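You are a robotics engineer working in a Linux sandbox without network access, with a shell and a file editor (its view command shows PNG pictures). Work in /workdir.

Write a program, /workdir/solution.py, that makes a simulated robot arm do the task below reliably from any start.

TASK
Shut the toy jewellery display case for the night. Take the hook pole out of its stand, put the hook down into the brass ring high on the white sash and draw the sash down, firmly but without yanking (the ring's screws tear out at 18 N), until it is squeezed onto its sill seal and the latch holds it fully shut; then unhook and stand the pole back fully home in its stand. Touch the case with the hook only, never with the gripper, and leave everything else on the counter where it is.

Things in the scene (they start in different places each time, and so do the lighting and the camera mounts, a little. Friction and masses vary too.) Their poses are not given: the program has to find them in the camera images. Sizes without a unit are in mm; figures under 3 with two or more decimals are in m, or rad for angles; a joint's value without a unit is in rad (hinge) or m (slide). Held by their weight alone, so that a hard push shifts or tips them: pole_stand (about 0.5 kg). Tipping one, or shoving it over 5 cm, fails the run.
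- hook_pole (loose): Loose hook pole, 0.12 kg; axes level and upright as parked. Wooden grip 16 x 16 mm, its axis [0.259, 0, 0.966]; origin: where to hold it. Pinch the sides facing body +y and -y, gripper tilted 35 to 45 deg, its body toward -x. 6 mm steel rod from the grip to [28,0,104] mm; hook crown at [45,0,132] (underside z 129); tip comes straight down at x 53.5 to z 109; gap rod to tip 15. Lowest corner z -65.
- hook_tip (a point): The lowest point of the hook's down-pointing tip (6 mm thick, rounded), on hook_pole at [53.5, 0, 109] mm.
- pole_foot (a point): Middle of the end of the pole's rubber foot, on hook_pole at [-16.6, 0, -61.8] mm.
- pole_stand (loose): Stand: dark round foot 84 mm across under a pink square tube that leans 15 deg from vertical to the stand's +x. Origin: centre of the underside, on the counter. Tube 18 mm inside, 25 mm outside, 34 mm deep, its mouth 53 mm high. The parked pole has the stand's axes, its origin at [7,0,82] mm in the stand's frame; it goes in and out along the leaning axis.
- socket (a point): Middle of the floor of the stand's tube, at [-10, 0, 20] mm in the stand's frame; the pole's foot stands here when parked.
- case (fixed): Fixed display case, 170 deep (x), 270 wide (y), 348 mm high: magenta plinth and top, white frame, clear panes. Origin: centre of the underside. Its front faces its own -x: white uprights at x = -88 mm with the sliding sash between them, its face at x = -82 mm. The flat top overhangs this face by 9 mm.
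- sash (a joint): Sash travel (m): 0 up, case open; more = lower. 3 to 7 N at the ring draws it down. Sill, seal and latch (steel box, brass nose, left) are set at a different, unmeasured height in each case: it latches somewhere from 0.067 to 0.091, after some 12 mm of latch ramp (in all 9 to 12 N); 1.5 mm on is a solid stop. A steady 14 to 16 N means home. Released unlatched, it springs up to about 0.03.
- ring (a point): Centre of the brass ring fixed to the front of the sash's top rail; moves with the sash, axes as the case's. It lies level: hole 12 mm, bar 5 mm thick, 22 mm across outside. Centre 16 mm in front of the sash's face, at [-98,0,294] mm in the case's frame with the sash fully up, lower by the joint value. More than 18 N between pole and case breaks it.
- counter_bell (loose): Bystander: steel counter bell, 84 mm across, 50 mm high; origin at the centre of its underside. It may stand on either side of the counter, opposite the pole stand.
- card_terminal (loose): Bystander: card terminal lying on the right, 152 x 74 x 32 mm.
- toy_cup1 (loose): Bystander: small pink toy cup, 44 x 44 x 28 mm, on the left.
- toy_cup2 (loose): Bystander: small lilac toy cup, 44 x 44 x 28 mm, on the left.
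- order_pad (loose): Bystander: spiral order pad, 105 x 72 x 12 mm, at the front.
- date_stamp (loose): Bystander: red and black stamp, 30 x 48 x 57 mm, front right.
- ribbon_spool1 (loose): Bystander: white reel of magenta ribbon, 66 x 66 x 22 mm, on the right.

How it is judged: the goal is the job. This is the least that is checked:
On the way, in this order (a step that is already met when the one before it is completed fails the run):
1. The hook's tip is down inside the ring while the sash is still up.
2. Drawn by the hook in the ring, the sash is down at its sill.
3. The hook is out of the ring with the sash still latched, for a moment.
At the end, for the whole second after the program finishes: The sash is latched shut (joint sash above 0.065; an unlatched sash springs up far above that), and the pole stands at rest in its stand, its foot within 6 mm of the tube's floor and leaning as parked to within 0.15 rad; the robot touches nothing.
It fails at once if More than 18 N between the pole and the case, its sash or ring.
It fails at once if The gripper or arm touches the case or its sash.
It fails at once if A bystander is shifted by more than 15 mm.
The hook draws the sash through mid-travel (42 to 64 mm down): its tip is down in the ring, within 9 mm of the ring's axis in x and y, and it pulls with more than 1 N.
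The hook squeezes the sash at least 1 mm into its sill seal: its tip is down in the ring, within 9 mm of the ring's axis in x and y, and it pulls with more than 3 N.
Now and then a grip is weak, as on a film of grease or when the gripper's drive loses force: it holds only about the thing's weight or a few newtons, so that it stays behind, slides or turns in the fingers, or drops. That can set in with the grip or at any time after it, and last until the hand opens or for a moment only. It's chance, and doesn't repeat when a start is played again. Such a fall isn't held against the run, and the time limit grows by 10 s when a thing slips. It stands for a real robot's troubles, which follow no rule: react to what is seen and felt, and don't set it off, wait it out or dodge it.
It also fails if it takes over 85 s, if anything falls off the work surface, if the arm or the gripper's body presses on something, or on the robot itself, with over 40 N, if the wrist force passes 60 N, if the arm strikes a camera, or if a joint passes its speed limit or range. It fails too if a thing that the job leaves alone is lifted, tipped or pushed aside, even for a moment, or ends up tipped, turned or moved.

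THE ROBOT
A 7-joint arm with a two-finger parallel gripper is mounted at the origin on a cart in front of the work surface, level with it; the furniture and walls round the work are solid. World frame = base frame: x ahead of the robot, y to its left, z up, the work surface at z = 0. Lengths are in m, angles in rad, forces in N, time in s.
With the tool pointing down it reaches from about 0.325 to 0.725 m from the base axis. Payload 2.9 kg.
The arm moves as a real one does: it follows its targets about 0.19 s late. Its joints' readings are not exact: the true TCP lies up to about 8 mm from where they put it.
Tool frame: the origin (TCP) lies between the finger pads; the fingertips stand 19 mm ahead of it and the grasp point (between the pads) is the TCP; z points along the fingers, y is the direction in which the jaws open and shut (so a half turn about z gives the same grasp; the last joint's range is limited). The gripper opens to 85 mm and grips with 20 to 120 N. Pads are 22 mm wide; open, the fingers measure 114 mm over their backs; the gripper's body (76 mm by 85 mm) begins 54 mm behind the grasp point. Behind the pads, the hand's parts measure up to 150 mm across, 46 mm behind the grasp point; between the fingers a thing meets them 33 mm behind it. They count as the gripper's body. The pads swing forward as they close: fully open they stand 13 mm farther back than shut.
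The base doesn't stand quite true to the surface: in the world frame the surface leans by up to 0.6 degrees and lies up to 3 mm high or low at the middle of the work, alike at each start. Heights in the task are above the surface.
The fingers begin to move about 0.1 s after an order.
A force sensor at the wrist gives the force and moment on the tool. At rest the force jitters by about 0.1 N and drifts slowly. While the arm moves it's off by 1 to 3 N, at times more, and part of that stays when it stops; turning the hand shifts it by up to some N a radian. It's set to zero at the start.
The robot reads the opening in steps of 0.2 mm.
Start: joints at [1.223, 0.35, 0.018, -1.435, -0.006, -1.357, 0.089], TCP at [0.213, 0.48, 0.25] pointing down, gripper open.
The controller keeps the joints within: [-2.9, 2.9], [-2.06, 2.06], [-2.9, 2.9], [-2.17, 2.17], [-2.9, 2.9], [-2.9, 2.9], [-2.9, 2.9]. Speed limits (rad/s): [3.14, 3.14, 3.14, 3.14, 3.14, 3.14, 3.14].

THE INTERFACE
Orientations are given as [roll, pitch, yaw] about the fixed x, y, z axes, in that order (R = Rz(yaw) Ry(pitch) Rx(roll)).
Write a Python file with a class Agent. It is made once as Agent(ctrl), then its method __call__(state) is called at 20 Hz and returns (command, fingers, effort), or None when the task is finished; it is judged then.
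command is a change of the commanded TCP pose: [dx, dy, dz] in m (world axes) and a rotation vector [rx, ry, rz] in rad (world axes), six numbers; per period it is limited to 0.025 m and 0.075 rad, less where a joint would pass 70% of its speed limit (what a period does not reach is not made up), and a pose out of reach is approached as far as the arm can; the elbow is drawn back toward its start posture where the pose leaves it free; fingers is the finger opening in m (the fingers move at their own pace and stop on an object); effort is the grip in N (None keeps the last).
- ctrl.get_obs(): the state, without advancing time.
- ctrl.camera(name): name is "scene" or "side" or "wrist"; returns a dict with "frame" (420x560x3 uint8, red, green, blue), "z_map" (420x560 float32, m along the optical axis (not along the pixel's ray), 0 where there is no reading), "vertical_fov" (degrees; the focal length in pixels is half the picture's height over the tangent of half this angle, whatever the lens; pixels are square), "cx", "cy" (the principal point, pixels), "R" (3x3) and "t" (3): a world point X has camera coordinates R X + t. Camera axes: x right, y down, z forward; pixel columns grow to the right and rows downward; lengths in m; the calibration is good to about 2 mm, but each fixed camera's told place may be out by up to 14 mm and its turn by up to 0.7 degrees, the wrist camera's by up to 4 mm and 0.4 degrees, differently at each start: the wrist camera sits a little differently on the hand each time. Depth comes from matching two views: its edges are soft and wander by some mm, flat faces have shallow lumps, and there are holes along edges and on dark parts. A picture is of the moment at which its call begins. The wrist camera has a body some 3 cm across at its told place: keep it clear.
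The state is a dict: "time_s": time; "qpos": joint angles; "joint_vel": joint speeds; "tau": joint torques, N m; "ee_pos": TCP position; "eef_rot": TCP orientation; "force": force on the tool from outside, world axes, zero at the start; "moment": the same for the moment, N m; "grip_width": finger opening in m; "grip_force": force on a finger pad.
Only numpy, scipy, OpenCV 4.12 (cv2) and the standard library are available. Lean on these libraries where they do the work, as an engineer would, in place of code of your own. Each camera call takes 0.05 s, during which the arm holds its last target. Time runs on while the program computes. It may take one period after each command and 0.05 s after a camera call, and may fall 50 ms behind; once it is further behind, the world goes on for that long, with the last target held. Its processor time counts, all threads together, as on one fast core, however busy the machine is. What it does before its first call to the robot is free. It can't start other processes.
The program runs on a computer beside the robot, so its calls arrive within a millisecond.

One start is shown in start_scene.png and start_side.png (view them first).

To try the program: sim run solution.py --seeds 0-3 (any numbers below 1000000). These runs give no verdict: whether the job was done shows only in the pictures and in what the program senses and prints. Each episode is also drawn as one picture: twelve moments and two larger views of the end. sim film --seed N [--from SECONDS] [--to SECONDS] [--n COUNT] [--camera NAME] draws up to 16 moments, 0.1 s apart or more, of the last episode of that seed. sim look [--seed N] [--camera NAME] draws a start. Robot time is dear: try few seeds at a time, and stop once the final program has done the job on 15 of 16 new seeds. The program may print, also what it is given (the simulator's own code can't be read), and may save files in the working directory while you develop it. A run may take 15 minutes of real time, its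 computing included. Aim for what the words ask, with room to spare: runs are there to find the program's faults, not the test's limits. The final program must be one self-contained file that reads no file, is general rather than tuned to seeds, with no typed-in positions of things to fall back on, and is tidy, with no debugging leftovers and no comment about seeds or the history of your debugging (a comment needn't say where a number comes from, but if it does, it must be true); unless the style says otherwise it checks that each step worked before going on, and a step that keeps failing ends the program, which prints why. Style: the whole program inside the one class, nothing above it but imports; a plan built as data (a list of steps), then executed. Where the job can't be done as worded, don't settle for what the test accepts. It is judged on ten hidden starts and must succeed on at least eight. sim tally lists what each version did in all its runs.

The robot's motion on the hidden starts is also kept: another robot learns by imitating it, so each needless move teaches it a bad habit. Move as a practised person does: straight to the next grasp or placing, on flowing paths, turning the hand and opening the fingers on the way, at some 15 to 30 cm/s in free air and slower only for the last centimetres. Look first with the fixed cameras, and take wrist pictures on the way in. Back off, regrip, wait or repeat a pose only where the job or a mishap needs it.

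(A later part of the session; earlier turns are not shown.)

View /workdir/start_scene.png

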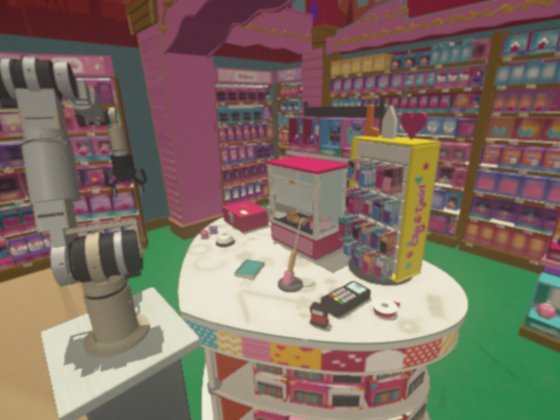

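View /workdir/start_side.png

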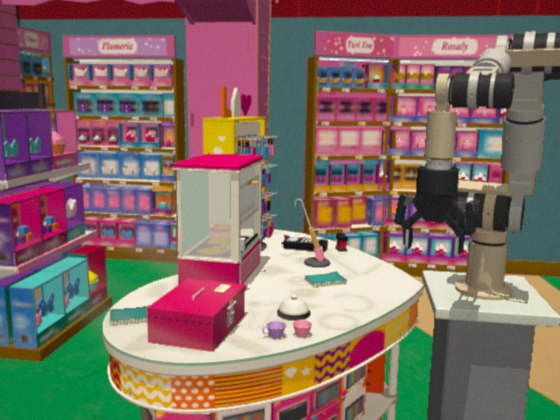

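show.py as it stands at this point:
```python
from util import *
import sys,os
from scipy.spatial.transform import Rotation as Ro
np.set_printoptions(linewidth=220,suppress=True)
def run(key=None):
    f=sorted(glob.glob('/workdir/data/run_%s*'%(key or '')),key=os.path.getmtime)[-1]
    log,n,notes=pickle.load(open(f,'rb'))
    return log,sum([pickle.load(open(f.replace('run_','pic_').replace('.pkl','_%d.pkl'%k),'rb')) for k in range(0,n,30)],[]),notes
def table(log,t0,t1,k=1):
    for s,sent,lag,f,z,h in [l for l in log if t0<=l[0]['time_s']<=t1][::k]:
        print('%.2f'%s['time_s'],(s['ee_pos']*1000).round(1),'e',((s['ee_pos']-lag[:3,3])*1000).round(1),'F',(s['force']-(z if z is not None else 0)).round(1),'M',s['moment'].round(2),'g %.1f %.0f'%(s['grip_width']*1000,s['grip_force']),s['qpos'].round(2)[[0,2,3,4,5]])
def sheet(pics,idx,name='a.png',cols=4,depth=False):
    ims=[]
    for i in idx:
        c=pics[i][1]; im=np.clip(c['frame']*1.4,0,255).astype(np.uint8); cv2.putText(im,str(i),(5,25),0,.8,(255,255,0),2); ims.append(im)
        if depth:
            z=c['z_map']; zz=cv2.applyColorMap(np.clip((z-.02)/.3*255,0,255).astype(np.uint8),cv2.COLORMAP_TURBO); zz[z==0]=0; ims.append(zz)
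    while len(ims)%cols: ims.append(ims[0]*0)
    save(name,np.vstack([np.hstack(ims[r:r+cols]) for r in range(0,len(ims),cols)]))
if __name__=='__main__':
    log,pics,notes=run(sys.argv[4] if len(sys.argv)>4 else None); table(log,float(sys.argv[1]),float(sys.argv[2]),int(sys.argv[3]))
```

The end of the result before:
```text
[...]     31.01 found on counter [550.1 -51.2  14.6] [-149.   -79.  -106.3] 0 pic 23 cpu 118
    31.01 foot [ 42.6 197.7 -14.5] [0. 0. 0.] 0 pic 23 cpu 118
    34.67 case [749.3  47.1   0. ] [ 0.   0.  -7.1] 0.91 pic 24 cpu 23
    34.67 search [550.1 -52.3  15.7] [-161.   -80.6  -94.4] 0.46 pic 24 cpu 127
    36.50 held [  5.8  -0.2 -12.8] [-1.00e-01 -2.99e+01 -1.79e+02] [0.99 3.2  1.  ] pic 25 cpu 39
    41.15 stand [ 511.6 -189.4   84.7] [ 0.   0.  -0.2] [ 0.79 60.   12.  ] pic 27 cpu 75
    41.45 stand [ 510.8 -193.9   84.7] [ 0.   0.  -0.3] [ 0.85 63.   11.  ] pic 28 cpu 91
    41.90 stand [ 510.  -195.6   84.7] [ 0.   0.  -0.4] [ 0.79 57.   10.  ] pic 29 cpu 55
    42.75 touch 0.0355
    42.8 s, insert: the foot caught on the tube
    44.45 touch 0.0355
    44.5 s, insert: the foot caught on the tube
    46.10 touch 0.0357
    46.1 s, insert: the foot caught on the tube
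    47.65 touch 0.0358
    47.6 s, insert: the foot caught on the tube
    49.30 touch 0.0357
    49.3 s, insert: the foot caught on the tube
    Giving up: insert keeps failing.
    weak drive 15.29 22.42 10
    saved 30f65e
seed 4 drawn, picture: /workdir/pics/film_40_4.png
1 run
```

```bash
cd /workdir && python3 - <<'EOF'
from show import *
log,pics,notes=run('30f6'); sheet(pics,[17,21,23,26,27,28,29,32],'a.png')
for n in notes:
    if n[1] in('stand',): print(round(n[0],2),(n[2][:3,3]*1000).round(1),np.round(n[3],2),n[4])
log,pics,notes=run('3562'); sheet(pics,[7,8,9,10,18,21,47,48],'b.png')
for n in notes:
    if n[1] in('stand',): print(round(n[0],2),(n[2][:3,3]*1000).round(1),np.round(n[3],2),n[4])
table(log,70.2,72.1)
EOF
```

View /workdir/a.png

View /workdir/b.png

```text
3.79 [ 508.6 -187.    84.7] [  0.99 294.   149.  ] 4
41.15 [ 511.6 -189.4   84.7] [ 0.79 60.   12.  ] 27
41.45 [ 510.8 -193.9   84.7] [ 0.85 63.   11.  ] 28
41.9 [ 510.  -195.6   84.7] [ 0.79 57.   10.  ] 29
44.8 [ 508.8 -195.5   84.7] [ 0.92 31.    6.  ] 33
46.75 [ 508.4 -196.3   84.7] [ 0.94 30.    3.  ] 37
2.17 [468.9 269.4  84.2] [  0.87 511.   111.  ] 4
48.4 [467.7 268.7  84.3] [  0.99 111.    18.  ] 28
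48.7 [467.5 268.7  84.3] [  0.94 138.    33.  ] 29
49.0 [467.4 268.7  84.3] [  0.89 146.    40.  ] 30
56.48 [470.8 266.4  84.7] [  0.9 470.  147. ] 32
70.03 [471.4 268.8  84.6] [ 0.98 49.    5.  ] 46
70.33 [467.7 269.9  84.3] [  0.88 171.    27.  ] 47
70.78 [467.3 269.9  84.2] [  0.89 126.    35.  ] 48
72.33 [466.7 269.7  84.3] [ 0.99 96.   38.  ] 49
72.62 [467.5 269.5  84.1] [  0.99 116.    35.  ] 50
72.92 [467.3 269.7  83.7] [  0.93 161.    54.  ] 51
70.22 [487.6 267.5 143. ] e [1.3 3.9 1.9] F [-0.3  0.7  0.5] M [0.15 0.52 0.04] g 14.5 99 [ 1.47 -0.85 -1.83 -0.11 -0.49]
70.28 [486.9 267.3 140.2] e [1.5 2.9 3.1] F [-0.   0.1 -0.8] M [0.13 0.55 0.03] g 14.5 99 [ 1.47 -0.85 -1.83 -0.11 -0.48]
70.38 [485.9 266.2 135.9] e [0.8 1.4 0.4] F [-0.1  0.1 -0.6] M [0.12 0.55 0.01] g 14.5 99 [ 1.47 -0.84 -1.84 -0.12 -0.48]
70.42 [485.6 265.9 134.4] e [0.9 0.7 0.3] F [-0.1 -0.  -0.1] M [0.13 0.54 0.  ] g 14.5 99 [ 1.47 -0.84 -1.84 -0.12 -0.47]
70.47 [485.4 265.8 133. ] e [ 1.   0.3 -0. ] F [-0.2  0.1 -0.3] M [0.12 0.54 0.02] g 14.5 99 [ 1.47 -0.84 -1.84 -0.13 -0.47]
70.53 [485.2 265.8 131.8] e [ 1.1 -0.1 -0.2] F [-0.2  0.1 -0.2] M [0.13 0.55 0.02] g 14.5 99 [ 1.47 -0.83 -1.85 -0.13 -0.47]
70.58 [485.  265.7 130.8] e [ 1.3 -0.6 -0.2] F [ 0.1  0.1 -0.2] M [0.13 0.55 0.02] g 14.5 99 [ 1.47 -0.83 -1.85 -0.13 -0.47]
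70.62 [484.7 265.5 130. ] e [ 1.5 -1.  -0.3] F [-0.1 -0.1  0.3] M [0.13 0.54 0.02] g 14.5 99 [ 1.47 -0.83 -1.85 -0.14 -0.46]
70.67 [484.4 265.3 129.2] e [ 1.6 -1.5 -0.4] F [-0.1  0.1  0.1] M [0.13 0.54 0.01] g 14.5 99 [ 1.47 -0.83 -1.85 -0.14 -0.46]
70.72 [484.  265.  128.4] e [ 2.3 -2.1 -0.1] F [-0.1  0.2  0. ] M [0.14 0.54 0.01] g 14.5 99 [ 1.47 -0.83 -1.85 -0.14 -0.46]
70.83 [483.2 264.5 126.9] e [ 2.  -2.7 -1.2] F [-0.3  0.1  0.1] M [0.13 0.55 0.02] g 14.5 99 [ 1.47 -0.82 -1.86 -0.15 -0.46]
70.88 [482.9 264.3 126.3] e [ 2.2 -3.  -1.3] F [0.1 0.3 0.2] M [0.13 0.54 0.01] g 14.5 99 [ 1.47 -0.82 -1.86 -0.15 -0.46]
70.92 [482.5 264.1 125.7] e [ 2.3 -3.3 -1.5] F [ 0.3  0.5 -0.2] M [0.12 0.53 0.01] g 14.5 99 [ 1.47 -0.82 -1.86 -0.15 -0.46]
70.97 [482.1 264.  125. ] e [ 2.3 -3.5 -1.7] F [ 0.4  0.1 -0.4] M [0.12 0.53 0.02] g 14.5 99 [ 1.47 -0.82 -1.86 -0.16 -0.46]
71.03 [481.7 264.  124.3] e [ 2.2 -3.6 -1.8] F [ 0.2  0.5 -0.5] M [0.13 0.55 0.01] g 14.5 99 [ 1.47 -0.82 -1.87 -0.16 -0.45]
71.08 [481.3 264.1 124.1] e [ 2.2 -3.6 -1.6] F [ 0.1  0.3 -0.1] M [0.12 0.55 0.02] g 14.5 99 [ 1.47 -0.82 -1.87 -0.16 -0.45]
71.12 [481.  264.4 124.1] e [ 2.2 -3.3 -1.2] F [-0.4  0.1  0.1] M [0.13 0.54 0.02] g 14.5 99 [ 1.47 -0.82 -1.87 -0.17 -0.45]
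71.17 [480.7 264.8 124.1] e [ 2.1 -3.  -0.8] F [-0.4 -0.2  0.2] M [0.13 0.54 0.02] g 14.5 99 [ 1.47 -0.81 -1.87 -0.17 -0.45]
71.22 [480.2 265.4 124. ] e [ 1.7 -2.3 -0.5] F [-0.1 -0.4  0.3] M [0.12 0.55 0.01] g 14.5 99 [ 1.47 -0.81 -1.87 -0.17 -0.45]
71.28 [479.7 266.3 123.9] e [ 1.3 -1.5 -0.3] F [-0.  -0.3  0.4] M [0.14 0.54 0.03] g 14.5 99 [ 1.47 -0.81 -1.87 -0.18 -0.45]
71.33 [479.3 266.9 123.8] e [ 0.9 -0.9 -0.2] F [-0.2 -0.2  0.7] M [0.13 0.55 0.02] g 14.5 99 [ 1.47 -0.81 -1.87 -0.18 -0.45]
71.38 [478.9 267.5 123.6] e [ 0.6 -0.3 -0.1] F [-0.2 -0.1  0.5] M [0.11 0.55 0.02] g 14.5 99 [ 1.47 -0.81 -1.87 -0.18 -0.45]
71.42 [478.4 268.  123.4] e [ 0.3  0.2 -0. ] F [-0.4 -0.1  0.3] M [0.12 0.55 0.02] g 14.5 99 [ 1.47 -0.8  -1.88 -0.18 -0.45]
71.47 [478.1 268.6 123.2] e [-0.   0.8  0. ] F [-0.3  0.   0.4] M [0.13 0.54 0.02] g 14.5 99 [ 1.47 -0.8  -1.88 -0.19 -0.45]
71.53 [477.7 269.1 122.8] e [-0.3  1.3  0. ] F [-0.   0.2  0.7] M [0.14 0.54 0.02] g 14.5 99 [ 1.47 -0.8  -1.88 -0.19 -0.44]
71.58 [477.3 269.6 122.3] e [-0.6  1.7  0. ] F [-0.3  0.3  0.2] M [0.12 0.55 0.01] g 14.5 99 [ 1.47 -0.8  -1.88 -0.19 -0.44]
71.62 [476.9 270.  121.8] e [-0.9  2.1 -0. ] F [-0.3 -0.1  0.2] M [ 0.09  0.53 -0.  ] g 14.5 99 [ 1.47 -0.8  -1.88 -0.2  -0.44]
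71.67 [476.5 270.4 121.2] e [-1.1  2.4  0. ] F [-0.3  0.2  0.2] M [0.09 0.53 0.01] g 14.5 99 [ 1.47 -0.79 -1.88 -0.2  -0.44]
71.72 [476.3 270.6 120.7] e [-1.2  2.6  0.1] F [-0.3  0.4  0.2] M [0.1  0.54 0.03] g 14.5 99 [ 1.47 -0.79 -1.88 -0.2  -0.44]
71.78 [476.1 270.5 120.2] e [-1.2  2.5  0.2] F [-0.2 -0.2 -0. ] M [0.09 0.54 0.  ] g 14.5 99 [ 1.47 -0.79 -1.88 -0.2  -0.44]
71.83 [476.  270.4 119.7] e [-1.1  2.4  0.2] F [-0.8 -0.1  0.3] M [0.06 0.54 0.  ] g 14.5 99 [ 1.46 -0.79 -1.89 -0.21 -0.44]
71.88 [476.  270.3 119.2] e [-1.   2.2  0.4] F [-0.9 -0.3  2.1] M [ 0.01  0.44 -0.02] g 14.5 99 [ 1.46 -0.79 -1.89 -0.21 -0.43]
71.92 [476.3 270.2 119.1] e [-0.6  2.   0.9] F [-1.1 -0.7  4.2] M [-0.06  0.3  -0.03] g 14.5 99 [ 1.46 -0.79 -1.89 -0.21 -0.43]
71.97 [476.5 270.  118.9] e [-0.2  1.9  1.2] F [-1.  -0.5  5.9] M [-0.12  0.17 -0.05] g 14.5 99 [ 1.46 -0.79 -1.89 -0.21 -0.43]
72.03 [476.8 269.9 118.8] e [0.1 1.8 1.2] F [-0.8 -0.7  6.5] M [-0.11  0.06 -0.03] g 14.5 99 [ 1.46 -0.79 -1.89 -0.22 -0.43]
72.08 [476.9 269.9 118.8] e [0.2 1.7 0.9] F [-0.9 -0.9  4.8] M [-0.13  0.27 -0.06] g 14.5 99 [ 1.46 -0.79 -1.89 -0.22 -0.43]
```

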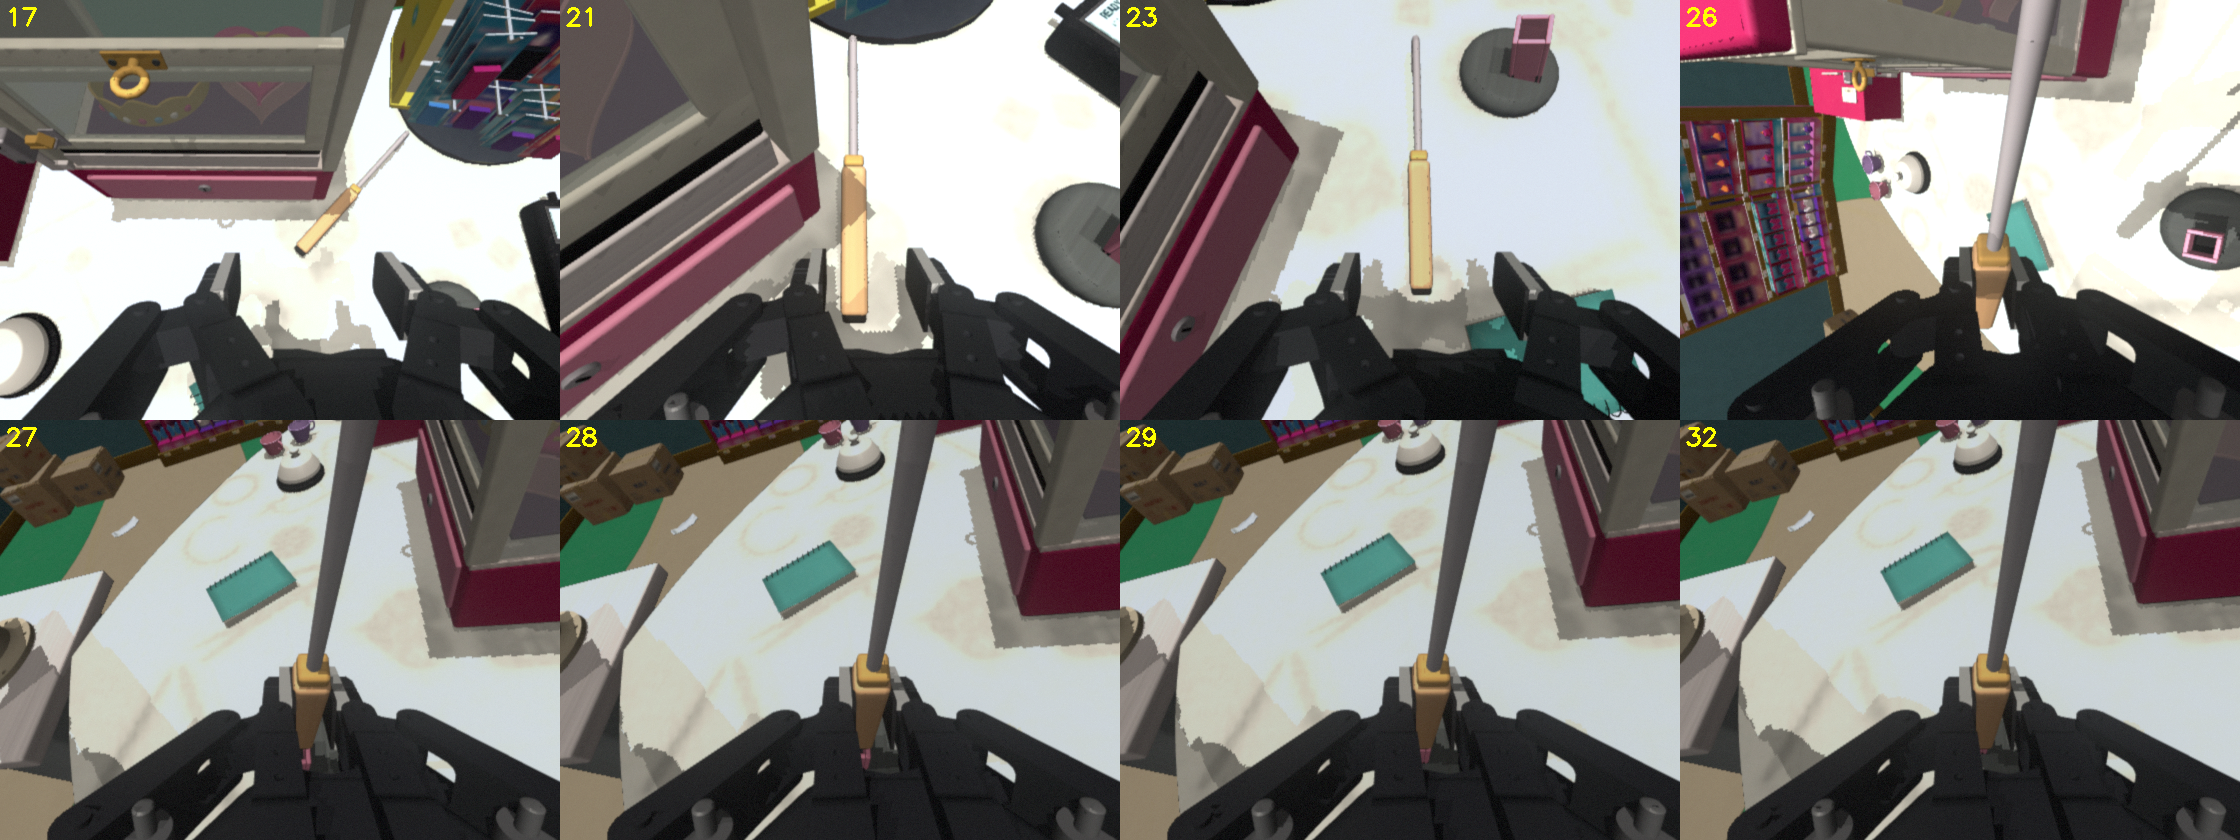

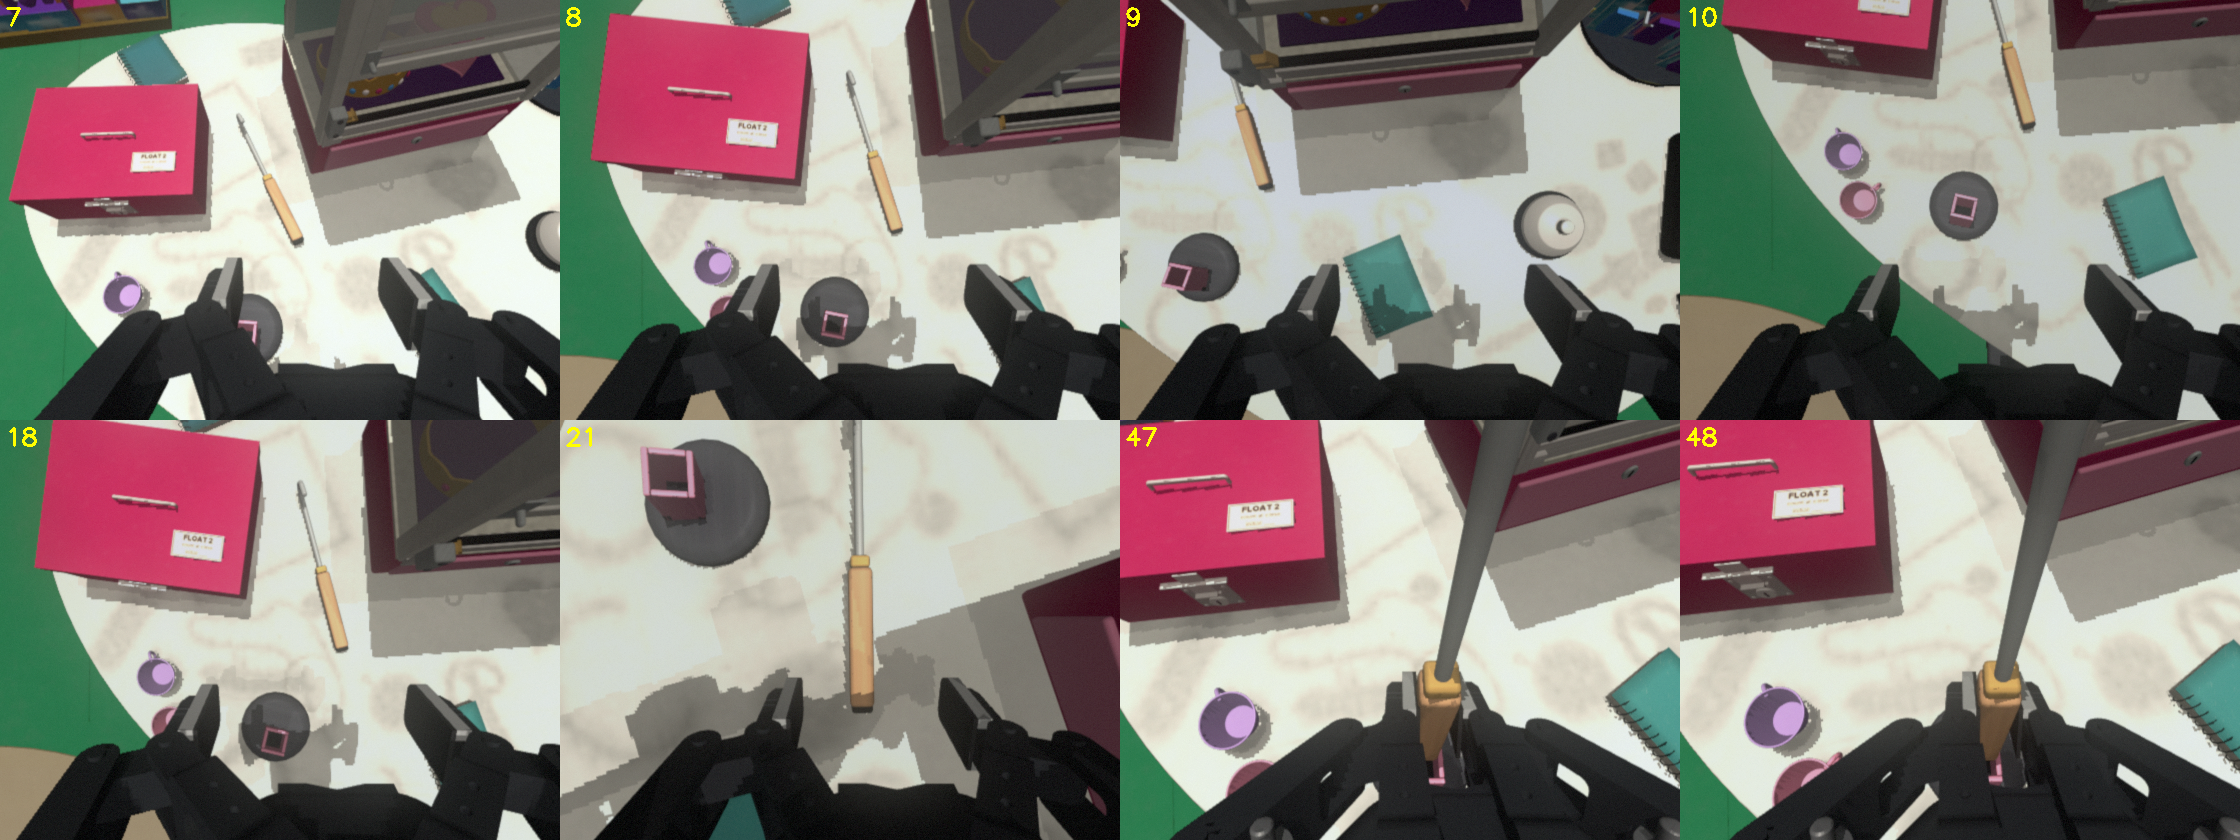

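```bash
cd /workdir && cat off.py | head -30; cat > off4.py <<'EOF'
from off import *
from show import run
import sys
from scipy.spatial import cKDTree
from numpy.linalg import inv,norm
def setup(key):
  log,pics,notes=run(key)
  c,a=mk(); c.d={n:p for n,p,_ in pics[:3]}; c.d['st']=pics[0][2]; a.sense(c.d['st']); a.note=lambda *x:0; list(a.survey())
  def pic(k):
    c.d={'wrist':pics[k][1],'st':pics[k][2]}; a.sense(pics[k][2]); return a.picture('wrist')
  a.see_parked_pole(pic(3)); a.see_stand(pic(4),[0.005, 0.005, 0.005, 0, 0, 0.1])
  return a,pic,pics,notes
if __name__=='__main__':
  a,pic,pics,notes=setup('3562')
  for k in (7,8,18,19,21):
    p=pic(k); a.see_case(p)
    print('pic',k)
    of=a.fit; orf=a.refine_pole
    def f(*x,**kw):
        r=of(*x,**kw); print('  fit',(r[0][:3,3]*1000).round(1),round(r[1],2),[len(q) for q,_ in x[1]]); return r
    a.fit=f
    for w in a.blobs(p,p.tan)[:4]:
        ce=w.mean(0); ax=np.linalg.svd(w-ce,full_matrices=False)[2]; print('  blob',len(w),(ce*1000).round(),(np.ptp((w-ce)@ax.T,axis=0)*1000).round())
    T=a.find_pole(p); a.fit=of
    T=[n[2] for n in notes if n[1]=='search'][1 if k<21 else 2]
    wire=p.points[a.wire_candidates(p)&(a.heights(p)>0.003)]
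    probes=np.vstack([np.linspace(a.WIRE[0], a.WIRE[1], 8)[1:], a.WIRE[2:]])
    print('  gaps',(cKDTree(wire).query(a.place(T,probes))[0]*1000).round(1))
EOF
python3 off4.py
```

```text
from util import *
import sys,time
np.set_printoptions(linewidth=200,suppress=True)
from solution import Agent
from scipy.spatial.transform import Rotation as Ro
class C:
    def camera(s,n): return s.d[n]
    def get_obs(s): return s.d['st']
def mk():
    c=C(); a=Agent(c)
    def note(name,T=None,share=0):
        if T is None: print(name)
        else: print(' ',name,(T[:3,3]*1000).round(1),np.degrees(Ro.from_matrix(T[:3,:3]).as_euler('xyz')).round(1),np.round(share,2))
    a.note=note
    return c,a
if __name__=='__main__':
  for i in range(11,-1,-1):
    c,a=mk(); c.d=load(i); a.sense(c.d['st']); t=time.time(); print(i); next(a.survey()); print('  t',time.time()-t)
  log,pics=pickle.load(open('data/ex0.pkl','rb'))
  for k,(p,st) in enumerate(pics):
    c.d={'wrist':p,'st':st}; a.sense(st); t=time.time()
    if k>=4: a.see_parked_pole(k==4)
    else: a.held=np.eye(4); a.see_ring(a.picture('wrist'),.06)
    print(time.time()-t)
pic 7
  blob 607 [1819.  913. -642.] [768. 132.  35.]
  blob 188 [605. 206.  21.] [99. 14.  9.]
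  blob 153 [701.  83. 118.] [63. 33. 11.]
  fit [598.3 202.6  13.6] 0.97 [188]
  fit [619.6 208.4  13.6] 0.98 [188]
  fit [619.7 208.5  13.2] 0.57 [94, 81]
  fit [625.2 210.   13.1] 0.57 [94, 81]
  gaps [ 2.1  2.2  1.   2.8  2.3  2.3  3.   5.6 12.6  8.6  3.5  3.6]
pic 8
  blob 228 [607. 207.  21.] [99. 15.  8.]
  blob 40 [711. 160. 171.] [47. 20.  2.]
  fit [599.6 203.5  14. ] 0.96 [228]
  fit [618.6 208.9  14.3] 0.98 [228]
  fit [619.8 210.3  13.8] 0.62 [114, 83]
  fit [624.  211.2  13.8] 0.63 [114, 83]
  gaps [2.4 1.6 3.1 2.9 1.9 2.9 3.9 5.6 9.1 7.5 2.7 4.3]
pic 18
  blob 251 [609. 206.  22.] [99. 15. 12.]
  blob 139 [699. 158. 177.] [81. 26.  2.]
  fit [599.9 202.1  14.5] 0.98 [126]
  fit [620.9 207.6  14.7] 0.98 [126]
  fit [621.3 207.8  14.4] 0.68 [126, 74]
  fit [621.5 207.9  14.4] 0.68 [126, 74]
  fit [620.7 207.9  14.6] 0.7 [126, 76]
  fit [620.8 207.9  14.5] 0.7 [126, 76]
  gaps [ 2.5  3.4  3.1  2.4  3.   3.1  2.9  3.3 10.6  7.3  1.6  3.7]
pic 19
  blob 948 [609. 204.  22.] [99. 15.  6.]
  fit [598.7 202.3  14.1] 0.99 [136]
  fit [619.9 207.9  14.4] 0.99 [136]
  fit [621.5 209.   14.1] 0.62 [95, 74]
  fit [618.4 208.3  14.1] 0.6 [95, 74]
  gaps [ 2.8  2.4  3.   2.7  3.2  1.9  4.9 11.9 19.6 21.6 19.9 18.3]
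pic 21
  blob 795 [542. 158.  21.] [99. 15.  6.]
  fit [538.2 147.6  13.9] 0.98 [133]
  fit [543.8 169.   13.7] 0.99 [133]
  fit [544.2 168.4  13.7] 0.68 [100, 74]
  fit [544.2 166.8  13.7] 0.68 [100, 74]
  gaps [ 2.7  2.1  1.5  3.3  1.9  2.4  2.5  8.2 14.8 17.7 17.4 17.8]
```

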